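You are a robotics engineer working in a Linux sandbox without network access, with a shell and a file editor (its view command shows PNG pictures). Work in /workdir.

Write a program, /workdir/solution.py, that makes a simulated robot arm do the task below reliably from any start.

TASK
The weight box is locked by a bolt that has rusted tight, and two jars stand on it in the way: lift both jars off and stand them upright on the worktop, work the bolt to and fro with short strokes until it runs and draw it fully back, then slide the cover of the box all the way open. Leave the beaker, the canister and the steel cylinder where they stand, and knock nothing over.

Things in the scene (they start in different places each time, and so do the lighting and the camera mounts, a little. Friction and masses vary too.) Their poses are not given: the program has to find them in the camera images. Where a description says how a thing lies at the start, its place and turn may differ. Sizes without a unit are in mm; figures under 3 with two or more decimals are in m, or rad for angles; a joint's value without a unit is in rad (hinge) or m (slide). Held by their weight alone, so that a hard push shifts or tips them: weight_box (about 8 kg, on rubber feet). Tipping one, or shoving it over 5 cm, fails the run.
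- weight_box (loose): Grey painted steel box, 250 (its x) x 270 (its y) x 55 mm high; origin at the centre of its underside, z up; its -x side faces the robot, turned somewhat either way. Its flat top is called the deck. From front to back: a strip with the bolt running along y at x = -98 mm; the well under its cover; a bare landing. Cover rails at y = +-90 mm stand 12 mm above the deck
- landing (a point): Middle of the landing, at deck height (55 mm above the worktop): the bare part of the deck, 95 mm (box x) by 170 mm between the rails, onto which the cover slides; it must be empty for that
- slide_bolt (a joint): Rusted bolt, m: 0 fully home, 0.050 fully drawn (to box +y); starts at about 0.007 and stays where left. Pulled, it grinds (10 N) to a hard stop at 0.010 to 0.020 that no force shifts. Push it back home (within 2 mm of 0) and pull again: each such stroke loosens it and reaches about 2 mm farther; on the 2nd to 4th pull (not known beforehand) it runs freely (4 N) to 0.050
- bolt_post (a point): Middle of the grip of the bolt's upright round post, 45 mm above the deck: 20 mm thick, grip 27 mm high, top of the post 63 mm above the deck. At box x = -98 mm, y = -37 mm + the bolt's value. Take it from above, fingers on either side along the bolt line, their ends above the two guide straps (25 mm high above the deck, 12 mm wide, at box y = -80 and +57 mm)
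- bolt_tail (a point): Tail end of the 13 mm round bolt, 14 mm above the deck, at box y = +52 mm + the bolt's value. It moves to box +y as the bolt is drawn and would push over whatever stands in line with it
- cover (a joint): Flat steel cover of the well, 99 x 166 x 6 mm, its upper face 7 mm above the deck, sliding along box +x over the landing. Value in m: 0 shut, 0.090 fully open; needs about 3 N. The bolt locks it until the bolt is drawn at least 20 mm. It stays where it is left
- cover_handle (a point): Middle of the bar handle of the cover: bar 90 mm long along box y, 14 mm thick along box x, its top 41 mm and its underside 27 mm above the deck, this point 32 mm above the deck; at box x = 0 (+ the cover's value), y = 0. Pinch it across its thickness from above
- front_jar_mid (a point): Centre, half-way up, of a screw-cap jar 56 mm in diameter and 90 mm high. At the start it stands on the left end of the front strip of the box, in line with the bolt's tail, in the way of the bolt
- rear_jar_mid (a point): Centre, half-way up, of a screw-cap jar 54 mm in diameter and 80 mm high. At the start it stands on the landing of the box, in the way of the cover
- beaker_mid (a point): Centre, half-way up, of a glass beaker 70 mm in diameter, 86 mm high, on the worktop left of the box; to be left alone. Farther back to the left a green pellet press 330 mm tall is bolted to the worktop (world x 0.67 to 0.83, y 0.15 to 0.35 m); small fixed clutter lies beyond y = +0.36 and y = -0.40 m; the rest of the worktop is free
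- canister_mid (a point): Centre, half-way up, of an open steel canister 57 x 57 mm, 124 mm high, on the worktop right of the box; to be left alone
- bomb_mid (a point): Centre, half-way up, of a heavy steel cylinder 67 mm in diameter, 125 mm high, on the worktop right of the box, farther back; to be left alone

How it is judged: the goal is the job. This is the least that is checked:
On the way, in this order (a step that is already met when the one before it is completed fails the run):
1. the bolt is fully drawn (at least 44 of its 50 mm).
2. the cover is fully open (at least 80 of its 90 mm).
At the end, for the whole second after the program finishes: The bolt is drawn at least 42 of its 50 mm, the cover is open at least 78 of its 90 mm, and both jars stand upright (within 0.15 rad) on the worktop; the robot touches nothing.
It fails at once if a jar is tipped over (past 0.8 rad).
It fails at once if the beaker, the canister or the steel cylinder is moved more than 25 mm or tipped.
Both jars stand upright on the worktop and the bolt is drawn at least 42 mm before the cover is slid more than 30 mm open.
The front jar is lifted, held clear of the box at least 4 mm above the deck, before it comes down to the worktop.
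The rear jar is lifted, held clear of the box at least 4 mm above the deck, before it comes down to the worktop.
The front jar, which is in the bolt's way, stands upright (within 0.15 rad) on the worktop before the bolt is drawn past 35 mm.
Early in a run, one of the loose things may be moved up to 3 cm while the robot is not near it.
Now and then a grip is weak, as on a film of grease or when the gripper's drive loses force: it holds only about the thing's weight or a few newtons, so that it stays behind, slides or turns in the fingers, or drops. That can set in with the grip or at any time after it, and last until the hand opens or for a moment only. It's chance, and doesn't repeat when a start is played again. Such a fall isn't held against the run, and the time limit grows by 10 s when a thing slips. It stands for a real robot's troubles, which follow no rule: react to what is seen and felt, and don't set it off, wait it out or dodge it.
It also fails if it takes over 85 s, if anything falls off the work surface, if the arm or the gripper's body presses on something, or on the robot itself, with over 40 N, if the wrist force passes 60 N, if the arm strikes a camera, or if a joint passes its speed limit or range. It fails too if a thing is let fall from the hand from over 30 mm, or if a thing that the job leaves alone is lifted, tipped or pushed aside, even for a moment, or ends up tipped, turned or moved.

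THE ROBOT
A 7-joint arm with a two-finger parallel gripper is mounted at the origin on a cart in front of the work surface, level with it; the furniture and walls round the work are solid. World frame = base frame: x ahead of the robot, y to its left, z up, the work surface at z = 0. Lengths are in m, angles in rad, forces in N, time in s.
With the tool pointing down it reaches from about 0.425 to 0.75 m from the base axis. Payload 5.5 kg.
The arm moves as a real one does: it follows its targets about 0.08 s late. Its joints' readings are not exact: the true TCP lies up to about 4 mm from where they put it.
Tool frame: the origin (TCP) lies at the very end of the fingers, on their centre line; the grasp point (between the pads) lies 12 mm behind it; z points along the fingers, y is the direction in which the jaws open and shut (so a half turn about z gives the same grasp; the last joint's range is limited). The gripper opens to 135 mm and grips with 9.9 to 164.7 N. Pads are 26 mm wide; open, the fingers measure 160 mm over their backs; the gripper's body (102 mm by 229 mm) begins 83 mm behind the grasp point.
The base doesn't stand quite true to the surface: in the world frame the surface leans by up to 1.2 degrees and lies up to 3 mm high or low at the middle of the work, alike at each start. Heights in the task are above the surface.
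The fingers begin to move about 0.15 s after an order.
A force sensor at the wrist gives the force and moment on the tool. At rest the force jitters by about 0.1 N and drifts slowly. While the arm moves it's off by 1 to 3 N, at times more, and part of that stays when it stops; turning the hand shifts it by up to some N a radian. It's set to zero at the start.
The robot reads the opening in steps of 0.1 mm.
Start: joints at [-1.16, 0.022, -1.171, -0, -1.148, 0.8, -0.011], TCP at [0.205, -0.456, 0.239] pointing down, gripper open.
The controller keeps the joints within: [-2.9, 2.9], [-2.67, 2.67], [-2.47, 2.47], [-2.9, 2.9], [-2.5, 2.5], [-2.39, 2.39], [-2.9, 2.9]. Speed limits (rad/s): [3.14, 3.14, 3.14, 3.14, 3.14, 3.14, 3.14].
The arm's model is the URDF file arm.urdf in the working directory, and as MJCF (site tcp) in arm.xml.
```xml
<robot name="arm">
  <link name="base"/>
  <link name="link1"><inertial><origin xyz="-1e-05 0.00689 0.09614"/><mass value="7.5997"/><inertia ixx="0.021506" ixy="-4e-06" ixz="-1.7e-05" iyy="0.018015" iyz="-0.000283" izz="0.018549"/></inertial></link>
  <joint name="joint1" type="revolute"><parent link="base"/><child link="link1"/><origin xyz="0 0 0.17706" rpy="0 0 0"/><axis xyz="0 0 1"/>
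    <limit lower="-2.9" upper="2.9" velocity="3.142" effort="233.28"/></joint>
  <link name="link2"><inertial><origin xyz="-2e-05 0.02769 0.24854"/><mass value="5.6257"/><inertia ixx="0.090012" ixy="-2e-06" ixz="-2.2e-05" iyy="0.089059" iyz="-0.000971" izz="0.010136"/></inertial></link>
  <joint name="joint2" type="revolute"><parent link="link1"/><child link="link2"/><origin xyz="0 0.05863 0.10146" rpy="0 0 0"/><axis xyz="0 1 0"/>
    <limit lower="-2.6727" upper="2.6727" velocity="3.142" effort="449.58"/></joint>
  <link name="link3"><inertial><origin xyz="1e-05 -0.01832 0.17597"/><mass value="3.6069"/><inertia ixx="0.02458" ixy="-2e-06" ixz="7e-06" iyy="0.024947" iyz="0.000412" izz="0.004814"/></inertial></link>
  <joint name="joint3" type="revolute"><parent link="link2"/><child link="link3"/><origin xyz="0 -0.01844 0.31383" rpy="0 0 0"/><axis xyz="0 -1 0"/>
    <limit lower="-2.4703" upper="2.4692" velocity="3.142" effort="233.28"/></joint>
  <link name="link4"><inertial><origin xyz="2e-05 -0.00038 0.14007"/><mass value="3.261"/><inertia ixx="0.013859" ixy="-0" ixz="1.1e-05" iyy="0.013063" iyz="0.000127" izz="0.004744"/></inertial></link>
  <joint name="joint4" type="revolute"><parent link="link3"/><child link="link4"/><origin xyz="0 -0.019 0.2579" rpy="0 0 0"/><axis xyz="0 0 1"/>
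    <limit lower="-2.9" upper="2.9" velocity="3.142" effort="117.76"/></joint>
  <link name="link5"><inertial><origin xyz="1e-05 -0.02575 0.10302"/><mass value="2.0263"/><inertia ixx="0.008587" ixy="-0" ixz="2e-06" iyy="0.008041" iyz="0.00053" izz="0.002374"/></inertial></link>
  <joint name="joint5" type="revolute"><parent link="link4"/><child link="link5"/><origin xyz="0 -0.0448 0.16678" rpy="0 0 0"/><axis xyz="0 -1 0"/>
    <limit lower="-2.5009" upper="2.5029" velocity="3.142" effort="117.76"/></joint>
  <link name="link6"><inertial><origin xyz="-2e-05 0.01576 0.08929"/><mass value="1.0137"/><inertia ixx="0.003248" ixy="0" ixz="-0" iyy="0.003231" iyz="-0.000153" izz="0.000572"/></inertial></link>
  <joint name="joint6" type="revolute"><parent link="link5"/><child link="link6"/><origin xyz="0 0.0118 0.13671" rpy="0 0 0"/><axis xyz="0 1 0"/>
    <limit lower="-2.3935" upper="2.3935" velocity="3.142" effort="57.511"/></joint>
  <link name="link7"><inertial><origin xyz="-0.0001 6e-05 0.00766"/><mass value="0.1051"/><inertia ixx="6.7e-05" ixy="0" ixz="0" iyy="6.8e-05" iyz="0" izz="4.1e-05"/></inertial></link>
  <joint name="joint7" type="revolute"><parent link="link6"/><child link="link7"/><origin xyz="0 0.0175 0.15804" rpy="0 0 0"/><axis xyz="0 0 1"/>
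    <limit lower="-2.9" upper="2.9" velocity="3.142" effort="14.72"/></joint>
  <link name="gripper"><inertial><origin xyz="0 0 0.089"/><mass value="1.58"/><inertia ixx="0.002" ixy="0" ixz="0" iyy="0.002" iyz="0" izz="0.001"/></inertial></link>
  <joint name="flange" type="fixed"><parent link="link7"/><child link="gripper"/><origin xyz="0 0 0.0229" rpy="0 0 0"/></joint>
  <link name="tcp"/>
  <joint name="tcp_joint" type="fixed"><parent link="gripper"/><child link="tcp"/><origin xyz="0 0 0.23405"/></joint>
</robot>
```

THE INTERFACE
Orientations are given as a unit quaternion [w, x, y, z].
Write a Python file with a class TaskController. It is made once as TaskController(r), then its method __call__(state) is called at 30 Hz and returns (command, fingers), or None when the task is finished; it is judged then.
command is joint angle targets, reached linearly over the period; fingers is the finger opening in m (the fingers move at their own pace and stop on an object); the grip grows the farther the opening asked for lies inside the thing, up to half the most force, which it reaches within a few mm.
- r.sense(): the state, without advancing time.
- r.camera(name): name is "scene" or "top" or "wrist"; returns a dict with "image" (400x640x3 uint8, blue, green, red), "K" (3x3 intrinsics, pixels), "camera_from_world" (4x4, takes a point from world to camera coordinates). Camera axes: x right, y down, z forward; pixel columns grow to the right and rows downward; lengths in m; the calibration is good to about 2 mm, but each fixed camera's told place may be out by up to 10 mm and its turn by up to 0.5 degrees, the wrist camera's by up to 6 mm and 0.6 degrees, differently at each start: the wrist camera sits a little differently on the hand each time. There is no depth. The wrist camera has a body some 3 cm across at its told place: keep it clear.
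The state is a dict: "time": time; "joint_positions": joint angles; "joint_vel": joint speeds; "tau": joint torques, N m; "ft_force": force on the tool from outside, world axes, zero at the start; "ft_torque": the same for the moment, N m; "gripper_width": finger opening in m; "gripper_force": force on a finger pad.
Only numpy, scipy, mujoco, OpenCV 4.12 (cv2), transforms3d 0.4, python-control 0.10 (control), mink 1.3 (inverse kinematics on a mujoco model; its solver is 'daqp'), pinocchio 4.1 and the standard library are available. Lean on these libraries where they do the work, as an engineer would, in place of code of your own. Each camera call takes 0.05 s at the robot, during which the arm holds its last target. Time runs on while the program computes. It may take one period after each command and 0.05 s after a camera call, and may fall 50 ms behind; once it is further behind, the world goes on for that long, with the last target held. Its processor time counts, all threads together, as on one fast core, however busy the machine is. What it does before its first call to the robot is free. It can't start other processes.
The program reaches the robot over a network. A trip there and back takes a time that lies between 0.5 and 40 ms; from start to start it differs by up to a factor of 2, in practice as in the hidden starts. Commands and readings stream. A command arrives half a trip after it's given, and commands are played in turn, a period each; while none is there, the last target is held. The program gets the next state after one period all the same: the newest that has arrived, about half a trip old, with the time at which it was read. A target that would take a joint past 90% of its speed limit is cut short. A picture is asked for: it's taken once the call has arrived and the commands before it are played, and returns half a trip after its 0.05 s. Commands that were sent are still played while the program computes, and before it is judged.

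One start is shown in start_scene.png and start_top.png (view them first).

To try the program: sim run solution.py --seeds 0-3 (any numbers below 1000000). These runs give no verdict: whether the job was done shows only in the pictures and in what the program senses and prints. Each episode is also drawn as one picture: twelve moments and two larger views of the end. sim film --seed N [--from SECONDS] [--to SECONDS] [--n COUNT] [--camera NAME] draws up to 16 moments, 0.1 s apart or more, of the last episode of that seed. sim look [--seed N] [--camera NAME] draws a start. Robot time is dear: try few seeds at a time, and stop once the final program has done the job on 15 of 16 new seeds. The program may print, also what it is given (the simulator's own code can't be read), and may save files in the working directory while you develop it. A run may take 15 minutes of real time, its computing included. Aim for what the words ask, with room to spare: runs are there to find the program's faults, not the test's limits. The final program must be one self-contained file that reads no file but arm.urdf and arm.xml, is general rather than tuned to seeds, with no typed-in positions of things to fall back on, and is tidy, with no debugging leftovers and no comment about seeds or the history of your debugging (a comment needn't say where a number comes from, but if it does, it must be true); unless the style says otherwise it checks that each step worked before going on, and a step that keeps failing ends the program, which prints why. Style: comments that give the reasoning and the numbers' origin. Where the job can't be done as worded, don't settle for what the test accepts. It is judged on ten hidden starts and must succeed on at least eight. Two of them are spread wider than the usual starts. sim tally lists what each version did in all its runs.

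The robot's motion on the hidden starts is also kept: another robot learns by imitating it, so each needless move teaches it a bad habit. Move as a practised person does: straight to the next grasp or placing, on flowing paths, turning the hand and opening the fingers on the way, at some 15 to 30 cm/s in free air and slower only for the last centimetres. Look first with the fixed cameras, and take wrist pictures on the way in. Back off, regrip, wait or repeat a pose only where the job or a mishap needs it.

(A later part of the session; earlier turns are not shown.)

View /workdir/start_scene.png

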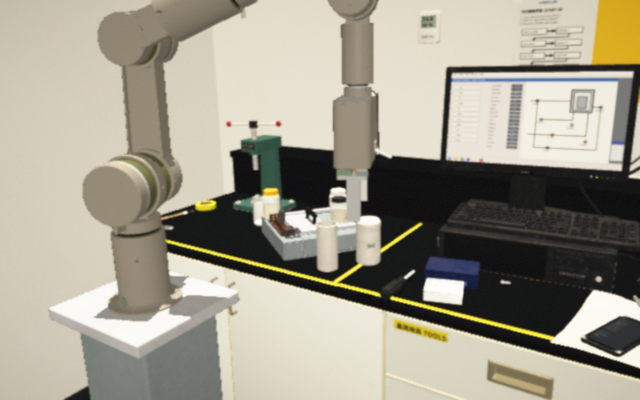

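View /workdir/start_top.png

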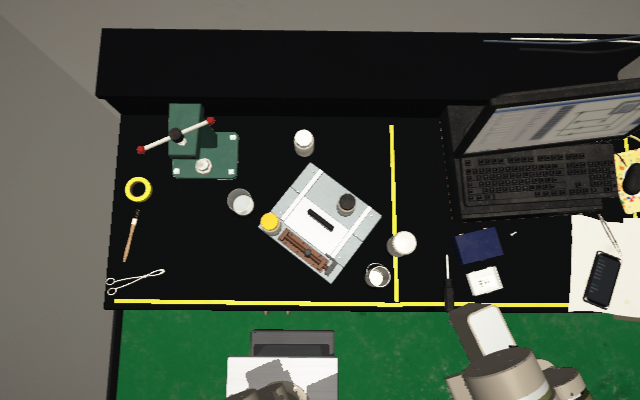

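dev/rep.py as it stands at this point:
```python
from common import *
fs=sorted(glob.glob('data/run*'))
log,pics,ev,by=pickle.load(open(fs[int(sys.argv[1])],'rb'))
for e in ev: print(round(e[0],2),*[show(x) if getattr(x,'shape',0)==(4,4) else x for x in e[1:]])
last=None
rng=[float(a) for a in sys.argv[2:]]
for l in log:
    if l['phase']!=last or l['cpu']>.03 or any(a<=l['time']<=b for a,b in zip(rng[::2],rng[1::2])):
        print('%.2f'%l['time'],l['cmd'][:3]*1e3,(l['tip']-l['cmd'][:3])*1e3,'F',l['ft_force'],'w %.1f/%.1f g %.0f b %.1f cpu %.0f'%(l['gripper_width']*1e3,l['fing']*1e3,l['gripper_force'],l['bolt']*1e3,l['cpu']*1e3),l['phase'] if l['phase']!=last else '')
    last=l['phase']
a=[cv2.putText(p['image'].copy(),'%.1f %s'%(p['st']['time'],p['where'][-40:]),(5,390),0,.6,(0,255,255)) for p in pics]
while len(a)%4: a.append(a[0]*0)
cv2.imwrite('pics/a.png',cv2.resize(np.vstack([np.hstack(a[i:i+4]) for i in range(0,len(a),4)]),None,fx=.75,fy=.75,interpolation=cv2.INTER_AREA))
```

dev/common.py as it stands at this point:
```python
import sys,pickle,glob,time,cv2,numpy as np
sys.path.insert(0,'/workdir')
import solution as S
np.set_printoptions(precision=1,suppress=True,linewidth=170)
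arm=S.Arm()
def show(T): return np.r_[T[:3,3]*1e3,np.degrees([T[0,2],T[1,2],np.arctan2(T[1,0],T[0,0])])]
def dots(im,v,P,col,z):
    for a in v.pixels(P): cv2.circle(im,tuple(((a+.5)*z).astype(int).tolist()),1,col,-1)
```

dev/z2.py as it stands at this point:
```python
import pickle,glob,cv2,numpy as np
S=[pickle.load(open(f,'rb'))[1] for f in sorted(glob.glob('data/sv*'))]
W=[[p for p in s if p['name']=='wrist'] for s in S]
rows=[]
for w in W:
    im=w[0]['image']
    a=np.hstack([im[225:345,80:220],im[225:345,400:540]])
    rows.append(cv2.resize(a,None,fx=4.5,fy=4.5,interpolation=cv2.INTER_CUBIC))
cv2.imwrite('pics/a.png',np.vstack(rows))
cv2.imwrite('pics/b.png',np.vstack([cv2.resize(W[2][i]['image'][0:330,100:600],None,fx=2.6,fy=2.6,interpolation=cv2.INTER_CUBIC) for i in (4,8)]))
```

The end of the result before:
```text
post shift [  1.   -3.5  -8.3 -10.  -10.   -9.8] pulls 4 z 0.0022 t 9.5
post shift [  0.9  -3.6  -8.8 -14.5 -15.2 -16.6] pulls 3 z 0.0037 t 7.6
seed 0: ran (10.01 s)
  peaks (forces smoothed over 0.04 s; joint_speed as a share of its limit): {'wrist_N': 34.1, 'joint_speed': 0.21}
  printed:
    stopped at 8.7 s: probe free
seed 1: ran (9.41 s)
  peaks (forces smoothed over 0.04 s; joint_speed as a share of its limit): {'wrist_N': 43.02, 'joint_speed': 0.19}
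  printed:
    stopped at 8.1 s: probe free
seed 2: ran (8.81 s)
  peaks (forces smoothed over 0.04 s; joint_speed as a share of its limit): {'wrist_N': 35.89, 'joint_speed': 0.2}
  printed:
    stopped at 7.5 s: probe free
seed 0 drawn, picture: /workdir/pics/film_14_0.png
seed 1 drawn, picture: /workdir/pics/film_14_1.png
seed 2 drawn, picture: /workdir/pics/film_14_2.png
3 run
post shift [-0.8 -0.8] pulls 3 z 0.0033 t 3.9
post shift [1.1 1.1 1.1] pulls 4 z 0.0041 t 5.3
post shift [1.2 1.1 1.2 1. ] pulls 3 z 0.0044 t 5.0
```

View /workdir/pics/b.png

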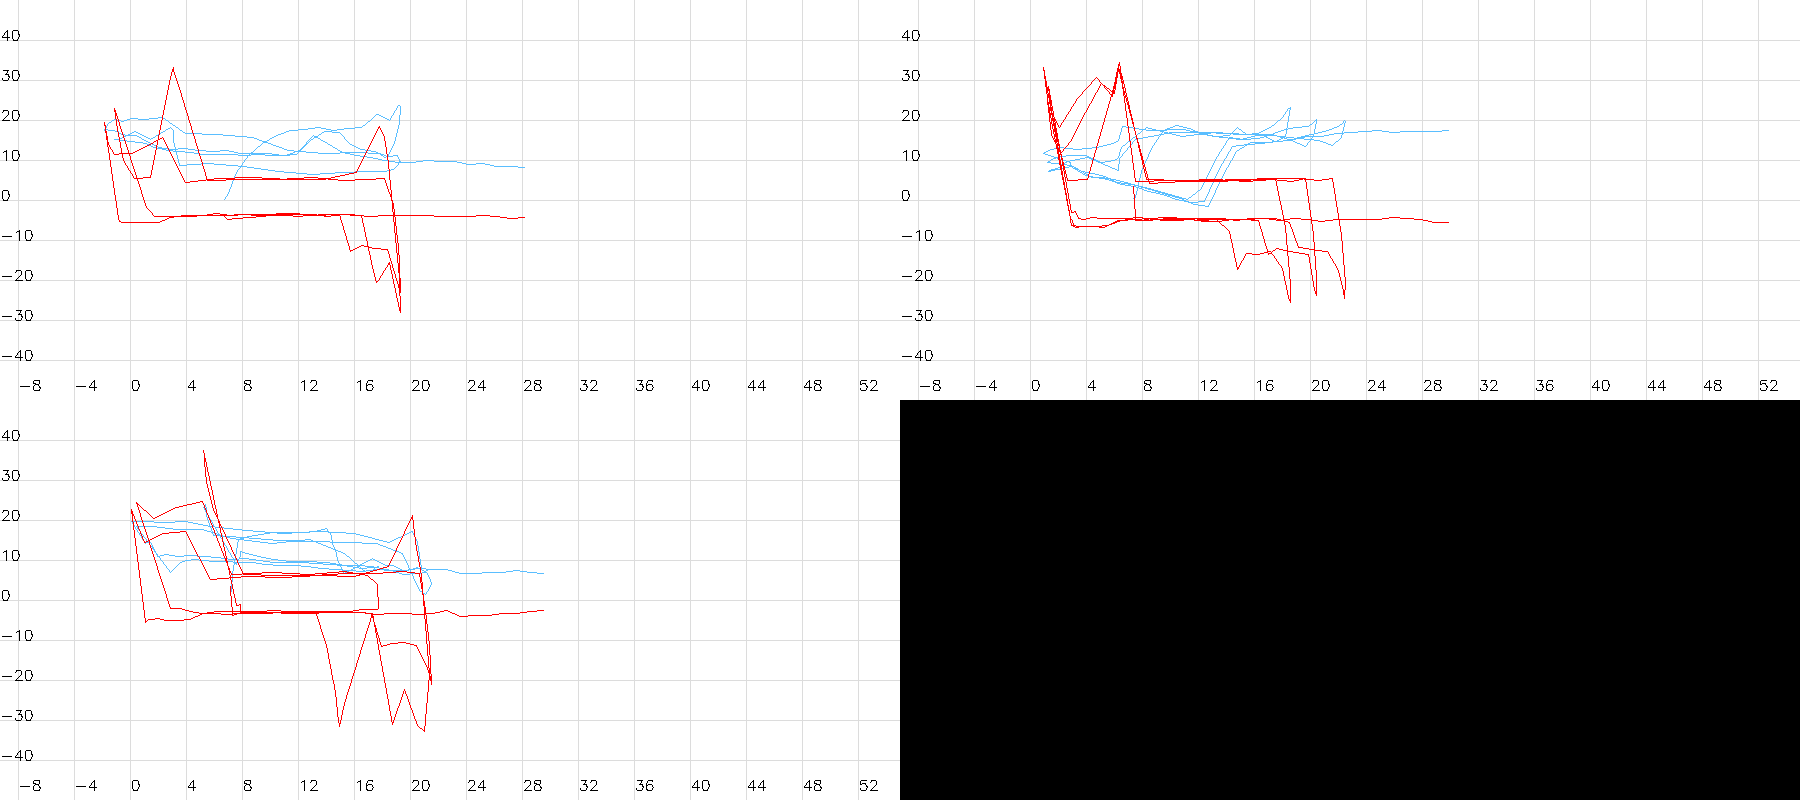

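```bash
cd /workdir; python dev/rep.py -5 5.6 7.25 12.2 12.95 29 30.5| sed -n '20,200p' | cut -c1-110 | awk 'NR%2==0'; python - <<'E'
import sys;sys.path.insert(0,'dev')
from common import *
class R:
    def __init__(s,p): s.p=p
    def camera(s,n): return [p for p in s.p if p['name']==n][0]
for f in sorted(glob.glob('data/run*'))[-5:]:
    log,pics,ev,by=pickle.load(open(f,'rb'))
    c=S.TaskController(R(pics));c(pics[0]['st']);o=[]
    for p in pics:
        if 'push_bolt' in p['where']:
            B=[e for e in ev if e[1]=='box' and e[0]==p['st']['time']][0][3];c.box=B
            o.append(c.drawn(c.camera.view(p,.02)[1][:3,3])*1e3)
    print(np.array(o))
p=pics[1];v=S.View(p['image'],p['K'],p['camera_from_world']);pl=S.Plan(v,(.6,0,-.005),.5,.001)
im=pl.warp(v.light);im=(255*(np.nan_to_num(im)/255)**.4).astype(np.uint8);im=cv2.cvtColor(im,8)
for x in (.33,.86): cv2.line(im,(int((x-.1)*1e3),0),(int((x-.1)*1e3),1000),(0,0,255))
for b in by: cv2.circle(im,(int((b[0]-.1)*1e3),int((b[1]+.5)*1e3)),1,(0,255,0))
cv2.imwrite('pics/b.png',im)
E
```

View /workdir/pics/b.png

```text
0.00 [ 204.7 -455.8  237.9] [-0.1 -0.1  0. ] F [0. 0. 0.] w 135.2/86.0 g 0 b 7.0 cpu 149 clear_jar/approach/fo
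2.16 [ 618.1 -168.5  171.3] [-25.3 -17.4   4.7] F [ 1.7  1.4 -0.8] w 86.0/86.0 g 0 b 7.0 cpu 37 clear_jar/desc
3.29 [ 627.7 -163.3   85.1] [ 0.7 -0.4  1.3] F [ 0.6  0.9 -0.1] w 83.6/22.6 g 0 b 7.0 cpu 1 clear_jar/close_on
5.62 [520.   95.  121.6] [ 0.5 -0.1 10.8] F [-0.4  1.7 -0.2] w 52.3/22.6 g 18 b 7.0 cpu 0 
5.69 [520.   95.  110.7] [ 0.7  0.2 18.4] F [ 0.2  0.8 -0.2] w 52.3/22.6 g 18 b 7.0 cpu 0 
5.76 [520.   95.   98.5] [ 1.3  0.3 24.8] F [-0.1  1.2 -0.1] w 52.3/22.6 g 18 b 7.0 cpu 0 
5.83 [520.   95.   86.2] [ 1.9  0.4 27.8] F [ 0.   1.2 -0.3] w 52.3/22.6 g 18 b 7.0 cpu 0 
5.89 [520.   95.   73.8] [ 1.9  0.4 28.3] F [ 0.2  1.  -1.5] w 52.3/22.6 g 18 b 7.0 cpu 0 
5.96 [520.   95.   61.5] [ 1.8  0.4 28.3] F [-0.5  0.7 -1.8] w 52.3/22.6 g 18 b 7.0 cpu 1 
6.03 [520.   95.   49.7] [ 1.9  0.4 27.7] F [ 0.6  0.7 -0.8] w 52.3/22.6 g 18 b 7.0 cpu 1 
6.09 [520.   95.   40.4] [ 2.   0.4 24.7] F [ 0.6  1.4 -1.2] w 52.3/22.6 g 18 b 7.0 cpu 0 
6.16 [520.   95.   35.3] [ 2.   0.4 18.4] F [ 1.   1.2 -2.5] w 52.3/22.6 g 18 b 7.0 cpu 1 
6.22 [520.   95.   32.8] [ 1.8  0.4 11.8] F [ 0.3  1.7 -2.2] w 52.3/22.6 g 18 b 7.0 cpu 0 
6.29 [520.   95.   31.8] [1.3 0.3 6.7] F [ 0.6  0.8 -2.4] w 52.3/22.6 g 18 b 7.0 cpu 0 
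6.36 [520.   95.   30.8] [0.9 0.2 4.5] F [ 0.2  1.  -1.8] w 52.3/22.6 g 18 b 7.0 cpu 0 
6.42 [520.   95.   29.8] [0.7 0.2 3.8] F [ 0.7  1.2 -1. ] w 52.3/22.6 g 18 b 7.0 cpu 1 
6.49 [520.   95.   28.8] [0.6 0.2 3.3] F [ 0.7  0.6 -1.4] w 52.3/22.6 g 18 b 7.0 cpu 0 
6.56 [520.   95.   27.8] [0.4 0.2 2.9] F [ 0.6  1.2 -1. ] w 52.3/22.6 g 18 b 7.0 cpu 0 
6.62 [520.   95.   26.8] [0.2 0.1 2.6] F [ 0.7  1.  -1.1] w 52.3/22.6 g 18 b 7.0 cpu 0 
6.69 [520.   95.   25.8] [0.  0.1 2.3] F [ 0.1  0.7 -0.7] w 52.3/22.6 g 18 b 7.0 cpu 2 
6.76 [520.   95.   24.8] [-0.1  0.1  2.1] F [ 0.5  0.8 -0.9] w 52.3/22.6 g 18 b 7.0 cpu 0 
6.83 [520.   95.   23.8] [-0.3  0.1  2. ] F [ 0.4  1.1 -1.3] w 52.3/22.6 g 18 b 7.0 cpu 1 
6.89 [520.   95.   22.8] [-0.3  0.   2. ] F [0.5 0.6 1.6] w 52.3/22.6 g 18 b 7.0 cpu 0 
6.96 [520.   95.   21.8] [-0.2  0.1  2.1] F [0.2 1.  2.1] w 52.3/22.6 g 18 b 7.0 cpu 0 
7.03 [520.   95.   20.8] [-0.3  0.   2.1] F [0.5 0.8 1.9] w 52.4/22.6 g 18 b 7.0 cpu 0 
7.09 [520.   95.   19.8] [-0.4  0.   2. ] F [0.5 1.  1.8] w 52.4/22.6 g 18 b 7.0 cpu 1 
7.16 [520.   95.   18.8] [-0.5  0.   2. ] F [0.2 1.7 1.7] w 52.4/22.6 g 18 b 7.0 cpu 0 
7.22 [520.   95.   20.2] [-0.5  0.  -0. ] F [-3.   1.4 20.1] w 51.8/86.0 g 82 b 7.0 cpu 0 
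7.86 [519.9  94.9  81.1] [ -3.5  -0.4 -43. ] F [-0.5  1.2 -2.2] w 86.0/88.0 g 0 b 7.0 cpu 1 clear_jar/approach
9.49 [420.  -47.1  91.6] [1.2 0.2 6.7] F [ 0.3  1.2 -1.4] w 87.9/23.4 g 0 b 7.0 cpu 0 clear_jar/close_on/wait
9.93 [420.  -47.1  91.5] [ 0.2 -0.1  0.2] F [0.3 1.6 4.9] w 53.6/23.4 g 82 b 7.0 cpu 18 clear_jar/carry/carry/
12.26 [580.  155.   84.5] [ 2.8  0.3 27.2] F [ 0.3  2.1 -1.9] w 53.4/23.4 g 82 b 7.0 cpu 0 
12.32 [580.  155.   72.7] [ 2.8  0.3 27. ] F [ 1.   0.5 -2.4] w 53.4/23.4 g 82 b 7.0 cpu 0 
12.39 [580. 155.  61.] [ 2.9  0.4 26.9] F [ 0.9  0.6 -1.8] w 53.4/23.4 g 82 b 7.0 cpu 1 
12.46 [580.  155.   50.6] [ 3.   0.4 25.4] F [ 0.4  1.5 -1.4] w 53.4/23.4 g 82 b 7.0 cpu 0 
12.53 [580.  155.   43.7] [ 3.1  0.4 20.8] F [-0.   1.2 -1.8] w 53.4/23.4 g 82 b 7.0 cpu 0 
12.59 [580.  155.   39.8] [ 3.   0.4 14.6] F [ 1.   1.8 -2.9] w 53.4/23.4 g 82 b 7.0 cpu 0 clear_jar/carry/car
12.66 [580.  155.   38.8] [2.5 0.3 8.2] F [ 0.3  1.  -2.3] w 53.4/23.4 g 82 b 7.0 cpu 0 
12.72 [580.  155.   37.8] [1.8 0.1 4.8] F [-0.1  0.6 -2.6] w 53.4/23.4 g 82 b 7.0 cpu 0 
12.79 [580.  155.   36.8] [ 1.3 -0.   3.7] F [-0.   0.9 -2.1] w 53.4/23.4 g 82 b 7.0 cpu 0 
12.86 [580.  155.   39.3] [ 1.4 -0.   0. ] F [1.1 1.7 7.9] w 53.4/88.0 g 82 b 7.0 cpu 1 clear_jar/let_go
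12.93 [580.  155.   39.3] [ 1.8  0.2 -0.2] F [ 0.1 -0.6 11.4] w 53.4/88.0 g 82 b 7.0 cpu 1 
13.49 [580.  154.9  90.7] [ -6.1  -1.5 -41.3] F [-1.1  0.5 -2.5] w 87.9/46.0 g 0 b 7.0 cpu 0 free_bolt/approac
15.69 [ 449.8 -177.    85. ] [0.9 0.2 7.4] F [ 0.2  1.3 -1.6] w 46.0/26.0 g 0 b 7.0 cpu 1 free_bolt/pinch/foll
15.93 [ 449.8 -177.    84.8] [0.3 0.  1. ] F [ 0.2  1.2 -0.1] w 39.1/24.7 g 0 b 7.0 cpu 0 free_bolt/pinch
17.12 [ 447.6 -166.5   86.3] [-0.1  0.5 -3. ] F [  4.6 -26.7   0.6] w 19.7/19.4 g 14 b 18.2 cpu 0 free_bolt/wo
18.06 [ 452.7 -181.    88. ] [-2.8 -1.7 -4.8] F [ 3.2 33.5  8.5] w 19.8/19.4 g 16 b 0.4 cpu 21 free_bolt/work_
19.90 [ 452.8 -180.6   85.9] [-3.2 -0.7 -2.6] F [-1.5 29.8  1.9] w 19.8/19.4 g 15 b 19.3 cpu 0 free_bolt/work_
20.30 [ 450.2 -169.8   85.6] [-1.6 -5.7 -2.2] F [-5.5 -4.8 -5.2] w 19.7/19.4 g 10 b 19.3 cpu 0 free_bolt/work_
21.10 [ 453.5 -185.2   85.5] [-3.  -0.7 -2.1] F [-2.3 28.9  0.4] w 19.8/19.4 g 15 b 19.3 cpu 0 free_bolt/work_
21.50 [ 450.7 -174.5   85.2] [-1.  -6.3 -1.6] F [-6.8 -5.  -5.7] w 19.7/19.4 g 10 b 19.3 cpu 0 free_bolt/work_
22.30 [ 454.6 -192.6   85.2] [-2.3 -0.6 -1.6] F [-4.5 19.6  1.1] w 19.7/19.4 g 13 b 19.3 cpu 0 free_bolt/work_
23.37 [ 448.7 -173.2   84.3] [-0.8  0.4 -0.8] F [ -4.7 -19.1  -7.1] w 19.7/19.4 g 11 b 21.3 cpu 0 free_bolt/wo
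24.27 [ 453.  -191.7   84.1] [-0.6 -0.9 -0.5] F [-4.1 21.5  1.9] w 19.7/19.4 g 14 b 1.1 cpu 25 free_bolt/work_
26.13 [ 440.5 -144.4   82.9] [0.9 0.2 0. ] F [-0.   0.7 -0.4] w 32.1/46.0 g 0 b 50.8 cpu 0 free_bolt/back_off/
27.53 [ 535.8 -135.6  143. ] [-10.8  -1.3   1.7] F [0.2 0.9 0.7] w 40.0/40.0 g 0 b 50.8 cpu 31 open_cover/desc
28.50 [ 538.5 -135.4   68.4] [ 1.1 -0.1  2.2] F [-0.2  1.5 -0.2] w 40.0/20.0 g 0 b 50.8 cpu 0 open_cover/pinch
29.00 [ 538.4 -135.4   68.4] [-0.2 -0.3  0.1] F [-2.8 -0.7  1.6] w 14.0/13.4 g 1 b 50.8 cpu 0 
29.07 [ 540.1 -135.    68.4] [-1.8 -0.6  0.2] F [-2.4 -1.   2. ] w 13.9/13.4 g 20 b 50.8 cpu 0 
29.13 [ 543.8 -134.1   68.5] [-5.6 -1.5 -0.1] F [-3.7 -0.7 20.2] w 13.9/13.4 g 20 b 50.8 cpu 0 
29.20 [ 549.8 -132.7   69.1] [-10.8  -2.8  -1.1] F [-6.9  1.3 34.4] w 13.9/13.4 g 20 b 50.8 cpu 0 
29.27 [ 557.5 -130.9   69.6] [-14.4  -3.7  -2. ] F [-5.7  0.  29.5] w 13.9/13.4 g 20 b 50.8 cpu 1 
29.33 [ 565.3 -129.1   69.9] [-16.2  -4.2  -2.3] F [-5.8 -2.2 24.9] w 13.9/13.4 g 20 b 50.8 cpu 0 
29.40 [ 573.  -127.3   70.3] [-16.6  -4.4  -2.6] F [-4.7 -1.2 21.9] w 13.9/13.4 g 20 b 50.8 cpu 0 
29.47 [ 580.8 -125.4   70.5] [-16.7  -4.5  -2.8] F [-4.2 -2.5 20. ] w 13.9/13.4 g 20 b 50.8 cpu 0 
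29.53 [ 588.6 -123.6   70.7] [-16.8  -4.5  -3. ] F [-3.7 -4.1 17.7] w 13.9/13.4 g 20 b 50.8 cpu 0 
29.60 [ 596.4 -121.8   70.9] [-16.8  -4.6  -3.1] F [-2.9 -4.3 16.5] w 13.9/13.4 g 20 b 50.8 cpu 1 
29.67 [ 604.2 -120.    71.1] [-16.9  -4.6  -3.3] F [-2.7 -4.6 15.4] w 13.9/13.4 g 20 b 50.8 cpu 0 
29.73 [ 612.  -118.3   71.2] [-17.   -4.7  -3.4] F [-3.6 -4.3 14.7] w 13.9/13.4 g 20 b 50.8 cpu 0 
29.80 [ 619.2 -116.6   71.4] [-16.5  -4.6  -3.5] F [-4.  -5.3 13.3] w 13.9/13.4 g 20 b 50.8 cpu 0 
29.87 [ 624.3 -115.5   71.5] [-13.8  -4.   -3.6] F [-2.8 -4.5 14.4] w 13.9/13.4 g 20 b 50.8 cpu 0 
29.93 [ 627.2 -114.8   71.7] [-9.8 -3.1 -3.8] F [-2.3 -4.6 12.4] w 13.9/13.4 g 20 b 50.8 cpu 0 
30.00 [ 628.4 -114.6   71.8] [-6.  -2.2 -3.9] F [-1.6 -4.3 11.5] w 13.9/13.4 g 20 b 50.8 cpu 0 
30.07 [ 629.3 -114.4   72. ] [-4.2 -1.7 -4. ] F [-2.  -4.4 10.8] w 13.9/13.4 g 20 b 50.8 cpu 0 
30.13 [ 630.3 -114.2   72.1] [-4.4 -1.7 -4.2] F [-4.5 -4.8 11.7] w 13.9/13.4 g 20 b 50.8 cpu 1 
30.20 [ 631.3 -114.    72.3] [-5.4 -1.9 -4.4] F [-7.1 -5.  11.6] w 13.9/13.4 g 20 b 50.8 cpu 0 
30.27 [ 632.3 -113.8   72.5] [-6.4 -2.1 -4.5] F [-9.3 -5.9 12.2] w 13.9/13.4 g 20 b 50.8 cpu 0 
30.33 [ 633.2 -113.7   72.7] [-7.3 -2.3 -4.8] F [-11.8  -6.7  13. ] w 13.9/13.4 g 20 b 50.8 cpu 1 
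30.40 [ 625.8 -115.4   72.8] [ 0.1 -0.5 -5. ] F [-14.   -7.1  13.4] w 13.9/40.0 g 20 b 50.8 cpu 3 open_cover/l
30.47 [ 625.8 -115.4   72.8] [ 0.  -0.5 -4.9] F [-12.3  -6.6  10. ] w 13.9/40.0 g 20 b 50.8 cpu 0 
30.67 [ 625.8 -115.4   73. ] [-1.7 -0.1 -5.8] F [-1.3  0.8 -0.1] w 26.3/40.0 g 0 b 50.8 cpu 2 open_cover/back_
31.23 [ 625.8 -115.4  143. ] [-2.3  0.1 -6.9] F [-0.9  2.   2.2] w 40.0/40.0 g 0 b 50.8 cpu 0 
[0.2 5.7 5.7 0.4 1.1]
[ 0.1  5.7  5.9  5.2 -0.1]
[-1.  -0.4]
[-0.2  0.   0.1]
[-1.   4.1  6.6 -0.8]
```

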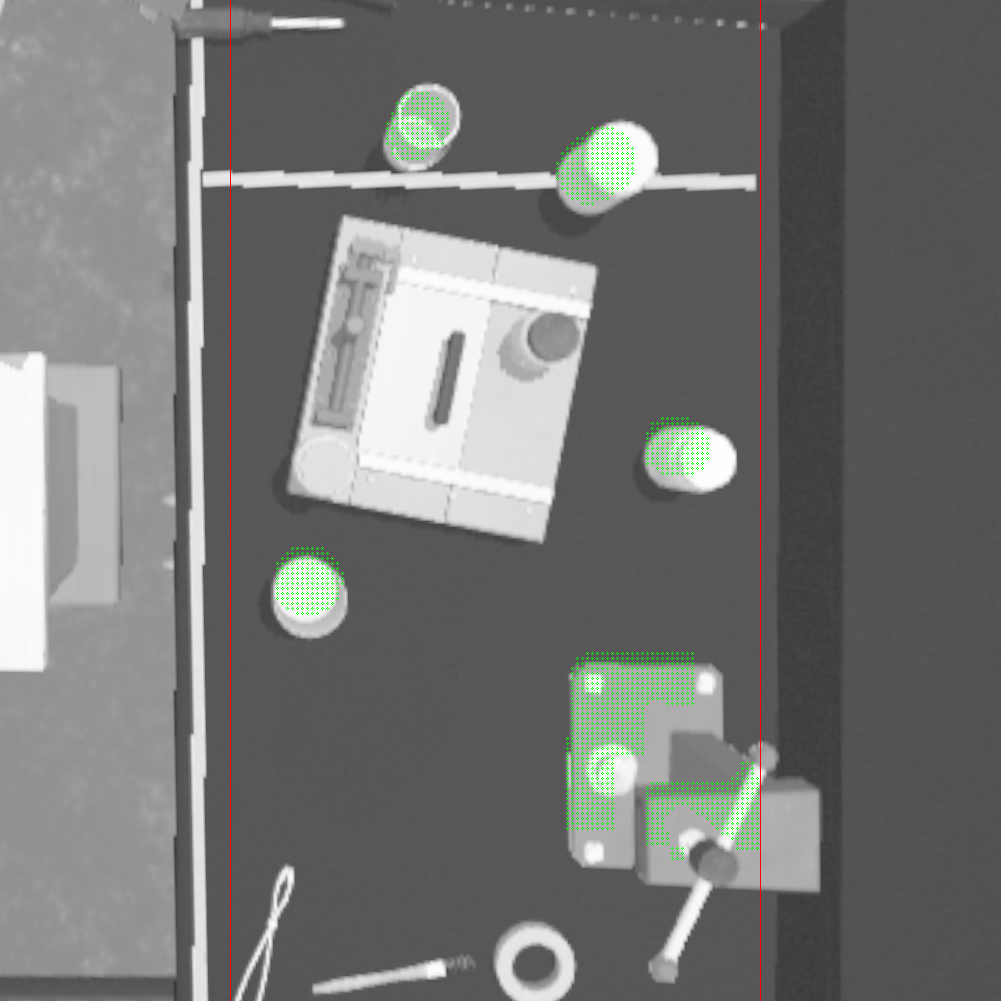

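```bash
cd /workdir; cat > dev/sd.py <<'E'
from common import *
def setdowns(log,ev):
    o=[]
    for a,b in zip(log,log[1:]):
        if 'carry' in a['phase'] and 'carry' not in b['phase']:
            j=[e for e in ev if e[1]=='jar' and e[0]>=b['time']][0];sg=[e[2] for e in ev if e[1]=='sag' and e[0]<b['time']][-2:]
            C=[l for l in log if 'carry' in l['phase'] and b['time']-4<l['time']<=b['time']]
            o.append('%s %s xy(%.0f,%.0f) dz %.1f sag %s w %.1f..%.1f gmin %.0f'%(j[3][0],j[2],*j[4][:2],b['tip'][2]*1e3-j[4][2]-(42 if j[3][0]=='f' else 36),np.array(sg),C[0]['gripper_width']*1e3,C[-1]['gripper_width']*1e3,min(l['gripper_force'] for l in C)))
    return o
if __name__=='__main__':
  for f in sorted(glob.glob('data/run*')):
    log,pics,ev,by=pickle.load(open(f,'rb'));print(*setdowns(log,ev),sep=' | ')
E
python dev/sd.py; python dev/rep.py -5 9.6 10.8 | sed -n '28,66p' | cut -c1-110
```

View /workdir/pics/a.png

```text
r True xy(671,-204) dz 1.5 sag [0.  1.3] w 52.3..52.3 gmin 82 | f True xy(414,141) dz -0.6 sag [2.9 1.6] w 53.6..53.6 gmin 82
r True xy(671,-204) dz 1.5 sag [0.  1.3] w 52.3..52.3 gmin 82 | f True xy(414,141) dz -0.6 sag [2.9 1.6] w 53.6..53.6 gmin 82
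r True xy(519,96) dz -2.3 sag [-0.7  0.4] w 51.8..51.8 gmin 82 | f True xy(580,157) dz 1.8 sag [2.8 1.8] w 53.6..53.6 gmin 82


r True xy(519,96) dz -7.1 sag [-1.   0.4] w 51.8..52.4 gmin 18 | f True xy(582,158) dz 7.0 sag [3.  1.9] w 53.6..53.4 gmin 18
r True xy(428,277) dz -3.8 sag [1.  1.6] w 52.4..52.3 gmin 4 | f True xy(399,186) dz -1.9 sag [-1.7  0.5] w 54.2..54.0 gmin 82



7.19 [520.   95.   20.2] [-0.5  0.   0. ] F [-1.3  1.4 19.6] w 51.9/86.0 g 83 b 7.0 cpu 1 clear_jar/let_go
7.46 [520.   95.   20.4] [-0.6 -0.  -0.4] F [0.7 0.9 0. ] w 64.3/86.0 g 0 b 7.0 cpu 20 clear_jar/back_off/foll
7.86 [519.9  94.9  81.1] [ -3.5  -0.4 -43. ] F [-0.5  1.2 -2.2] w 86.0/88.0 g 0 b 7.0 cpu 1 clear_jar/approach
8.59 [425.2 -40.5 170. ] [17.7 26.7 -2.2] F [-0.2  1.5 -0.6] w 87.9/88.0 g 0 b 7.0 cpu 49 clear_jar/descend/fo
9.49 [420.  -47.1  91.6] [1.2 0.2 6.7] F [ 0.3  1.2 -1.4] w 87.9/23.4 g 0 b 7.0 cpu 0 clear_jar/close_on/wait
9.62 [420.  -47.1  91.4] [0.6 0.3 1.5] F [0.4 0.7 0.1] w 87.9/23.4 g 0 b 7.0 cpu 0 
9.66 [420.  -47.1  91.4] [0.6 0.3 1.1] F [0.4 0.7 0. ] w 87.9/23.4 g 0 b 7.0 cpu 0 
9.69 [420.  -47.1  91.4] [0.5 0.3 0.9] F [0.9 1.6 0.3] w 85.7/23.4 g 0 b 7.0 cpu 0 clear_jar/close_on
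9.72 [420.  -47.1  91.4] [0.5 0.2 0.8] F [0.6 0.8 0.1] w 81.2/23.4 g 0 b 7.0 cpu 0 
9.76 [420.  -47.1  91.4] [0.4 0.1 0.6] F [0.4 0.9 0.3] w 75.5/23.4 g 0 b 7.0 cpu 0 
9.79 [420.  -47.1  91.4] [0.3 0.  0.5] F [0.3 0.7 0.4] w 69.4/23.4 g 0 b 7.0 cpu 0 
9.82 [420.  -47.1  91.4] [ 0.2 -0.   0.4] F [0.3 0.9 0.4] w 62.9/23.4 g 0 b 7.0 cpu 0 
9.86 [420.  -47.1  91.4] [ 0.2 -0.   0.3] F [0.3 0.8 0.2] w 56.2/23.4 g 0 b 7.0 cpu 1 
9.89 [420.  -47.1  91.4] [ 0.2 -0.1  0.3] F [0.5 1.6 3.6] w 53.6/23.4 g 82 b 7.0 cpu 0 
9.93 [420.  -47.1  91.5] [ 0.2 -0.1  0.2] F [0.3 1.6 4.9] w 53.6/23.4 g 82 b 7.0 cpu 18 clear_jar/carry/carry/
9.96 [420.  -47.1  91.9] [ 0.2 -0.1 -0.3] F [0.2 1.6 6. ] w 53.6/23.4 g 82 b 7.0 cpu 0 
9.99 [420.  -47.1  93.1] [ 0.2 -0.1 -1.4] F [0.1 1.7 6.5] w 53.6/23.4 g 82 b 7.0 cpu 0 
10.03 [420.  -47.1  95.2] [ 0.2 -0.1 -3.5] F [0.2 1.7 6.4] w 53.6/23.4 g 82 b 7.0 cpu 0 
10.06 [420.  -47.1  98.4] [ 0.2 -0.1 -6.8] F [0.2 1.7 6.4] w 53.6/23.4 g 82 b 7.0 cpu 0 
10.09 [420.  -47.1 102.9] [  0.2  -0.1 -11.2] F [0.3 1.7 6.4] w 53.6/23.4 g 82 b 7.0 cpu 0 
10.12 [420.  -47.1 108.3] [  0.2  -0.1 -16.6] F [-0.5  1.5  1.7] w 53.6/23.4 g 82 b 7.0 cpu 1 
10.16 [420.  -47.1 114.4] [  0.4  -0.1 -22. ] F [ 1.   0.7 -4.3] w 53.6/23.4 g 82 b 7.0 cpu 0 
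10.19 [420.  -47.1 120.9] [ -0.1  -0.  -26.3] F [ 1.3  1.3 -3.5] w 53.6/23.4 g 82 b 7.0 cpu 1 
10.22 [420.  -47.1 127.4] [ -1.2   0.1 -29.2] F [ 0.4  0.6 -3.8] w 53.6/23.4 g 82 b 7.0 cpu 0 
10.26 [420.  -47.1 133.5] [ -2.    0.2 -30.5] F [ 0.8  0.4 -2.5] w 53.6/23.4 g 82 b 7.0 cpu 1 
10.29 [420.  -47.1 138.9] [ -2.5   0.3 -30.2] F [ 1.7 -0.  -2.5] w 53.6/23.4 g 82 b 7.0 cpu 0 
10.32 [420.  -47.1 143.3] [ -2.8   0.3 -28.4] F [ 1.5 -0.2 -1.7] w 53.6/23.4 g 82 b 7.0 cpu 0 
10.36 [420.  -47.1 146.6] [ -3.3   0.4 -25.5] F [ 1.5  0.6 -1.1] w 53.6/23.4 g 82 b 7.0 cpu 0 
10.39 [420.  -47.1 148.7] [ -3.8   0.4 -21.8] F [ 0.8  0.6 -0.9] w 53.6/23.4 g 82 b 7.0 cpu 0 
10.43 [420.1 -47.  149.9] [ -4.3   0.4 -17.7] F [-0.4  0.7 -0.2] w 53.6/23.4 g 82 b 7.0 cpu 21 
10.53 [420.4 -46.6 150.3] [-4.  -0.1 -8.4] F [ 0.3  0.3 -0.5] w 53.6/23.4 g 82 b 7.0 cpu 0 
10.56 [421.3 -45.4 150.4] [-4.2 -1.3 -7.1] F [ 0.5  0.4 -2.4] w 53.6/23.4 g 82 b 7.0 cpu 1 
10.59 [423.  -43.4 150.3] [-5.4 -3.5 -5.8] F [ 0.9  0.8 -2.2] w 53.6/23.4 g 82 b 7.0 cpu 0 
10.62 [425.6 -40.1 150.3] [-7.6 -6.8 -4.6] F [ 0.7  0.6 -2.3] w 53.6/23.4 g 82 b 7.0 cpu 0 
10.66 [429.1 -35.7 150.2] [-10.4 -11.2  -3.5] F [-0.9 -1.8 -2.6] w 53.6/23.4 g 82 b 7.0 cpu 1 
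10.69 [433.3 -30.3 150.1] [-13.3 -15.6  -2.1] F [-1.1 -1.7 -3.1] w 53.6/23.4 g 82 b 7.0 cpu 0 
10.72 [438.2 -24.2 149.9] [-15.7 -19.6  -0.3] F [-1.5 -1.4 -1.5] w 53.6/23.4 g 82 b 7.0 cpu 0 
10.76 [443.2 -17.8 149.8] [-17.4 -22.7   1.1] F [-1.5 -0.5 -1.8] w 53.6/23.4 g 82 b 7.0 cpu 1 
10.79 [448.4 -11.2 149.7] [-18.4 -24.7   1.9] F [-1.2  0.4 -1.5] w 53.6/23.4 g 82 b 7.0 cpu 0
```

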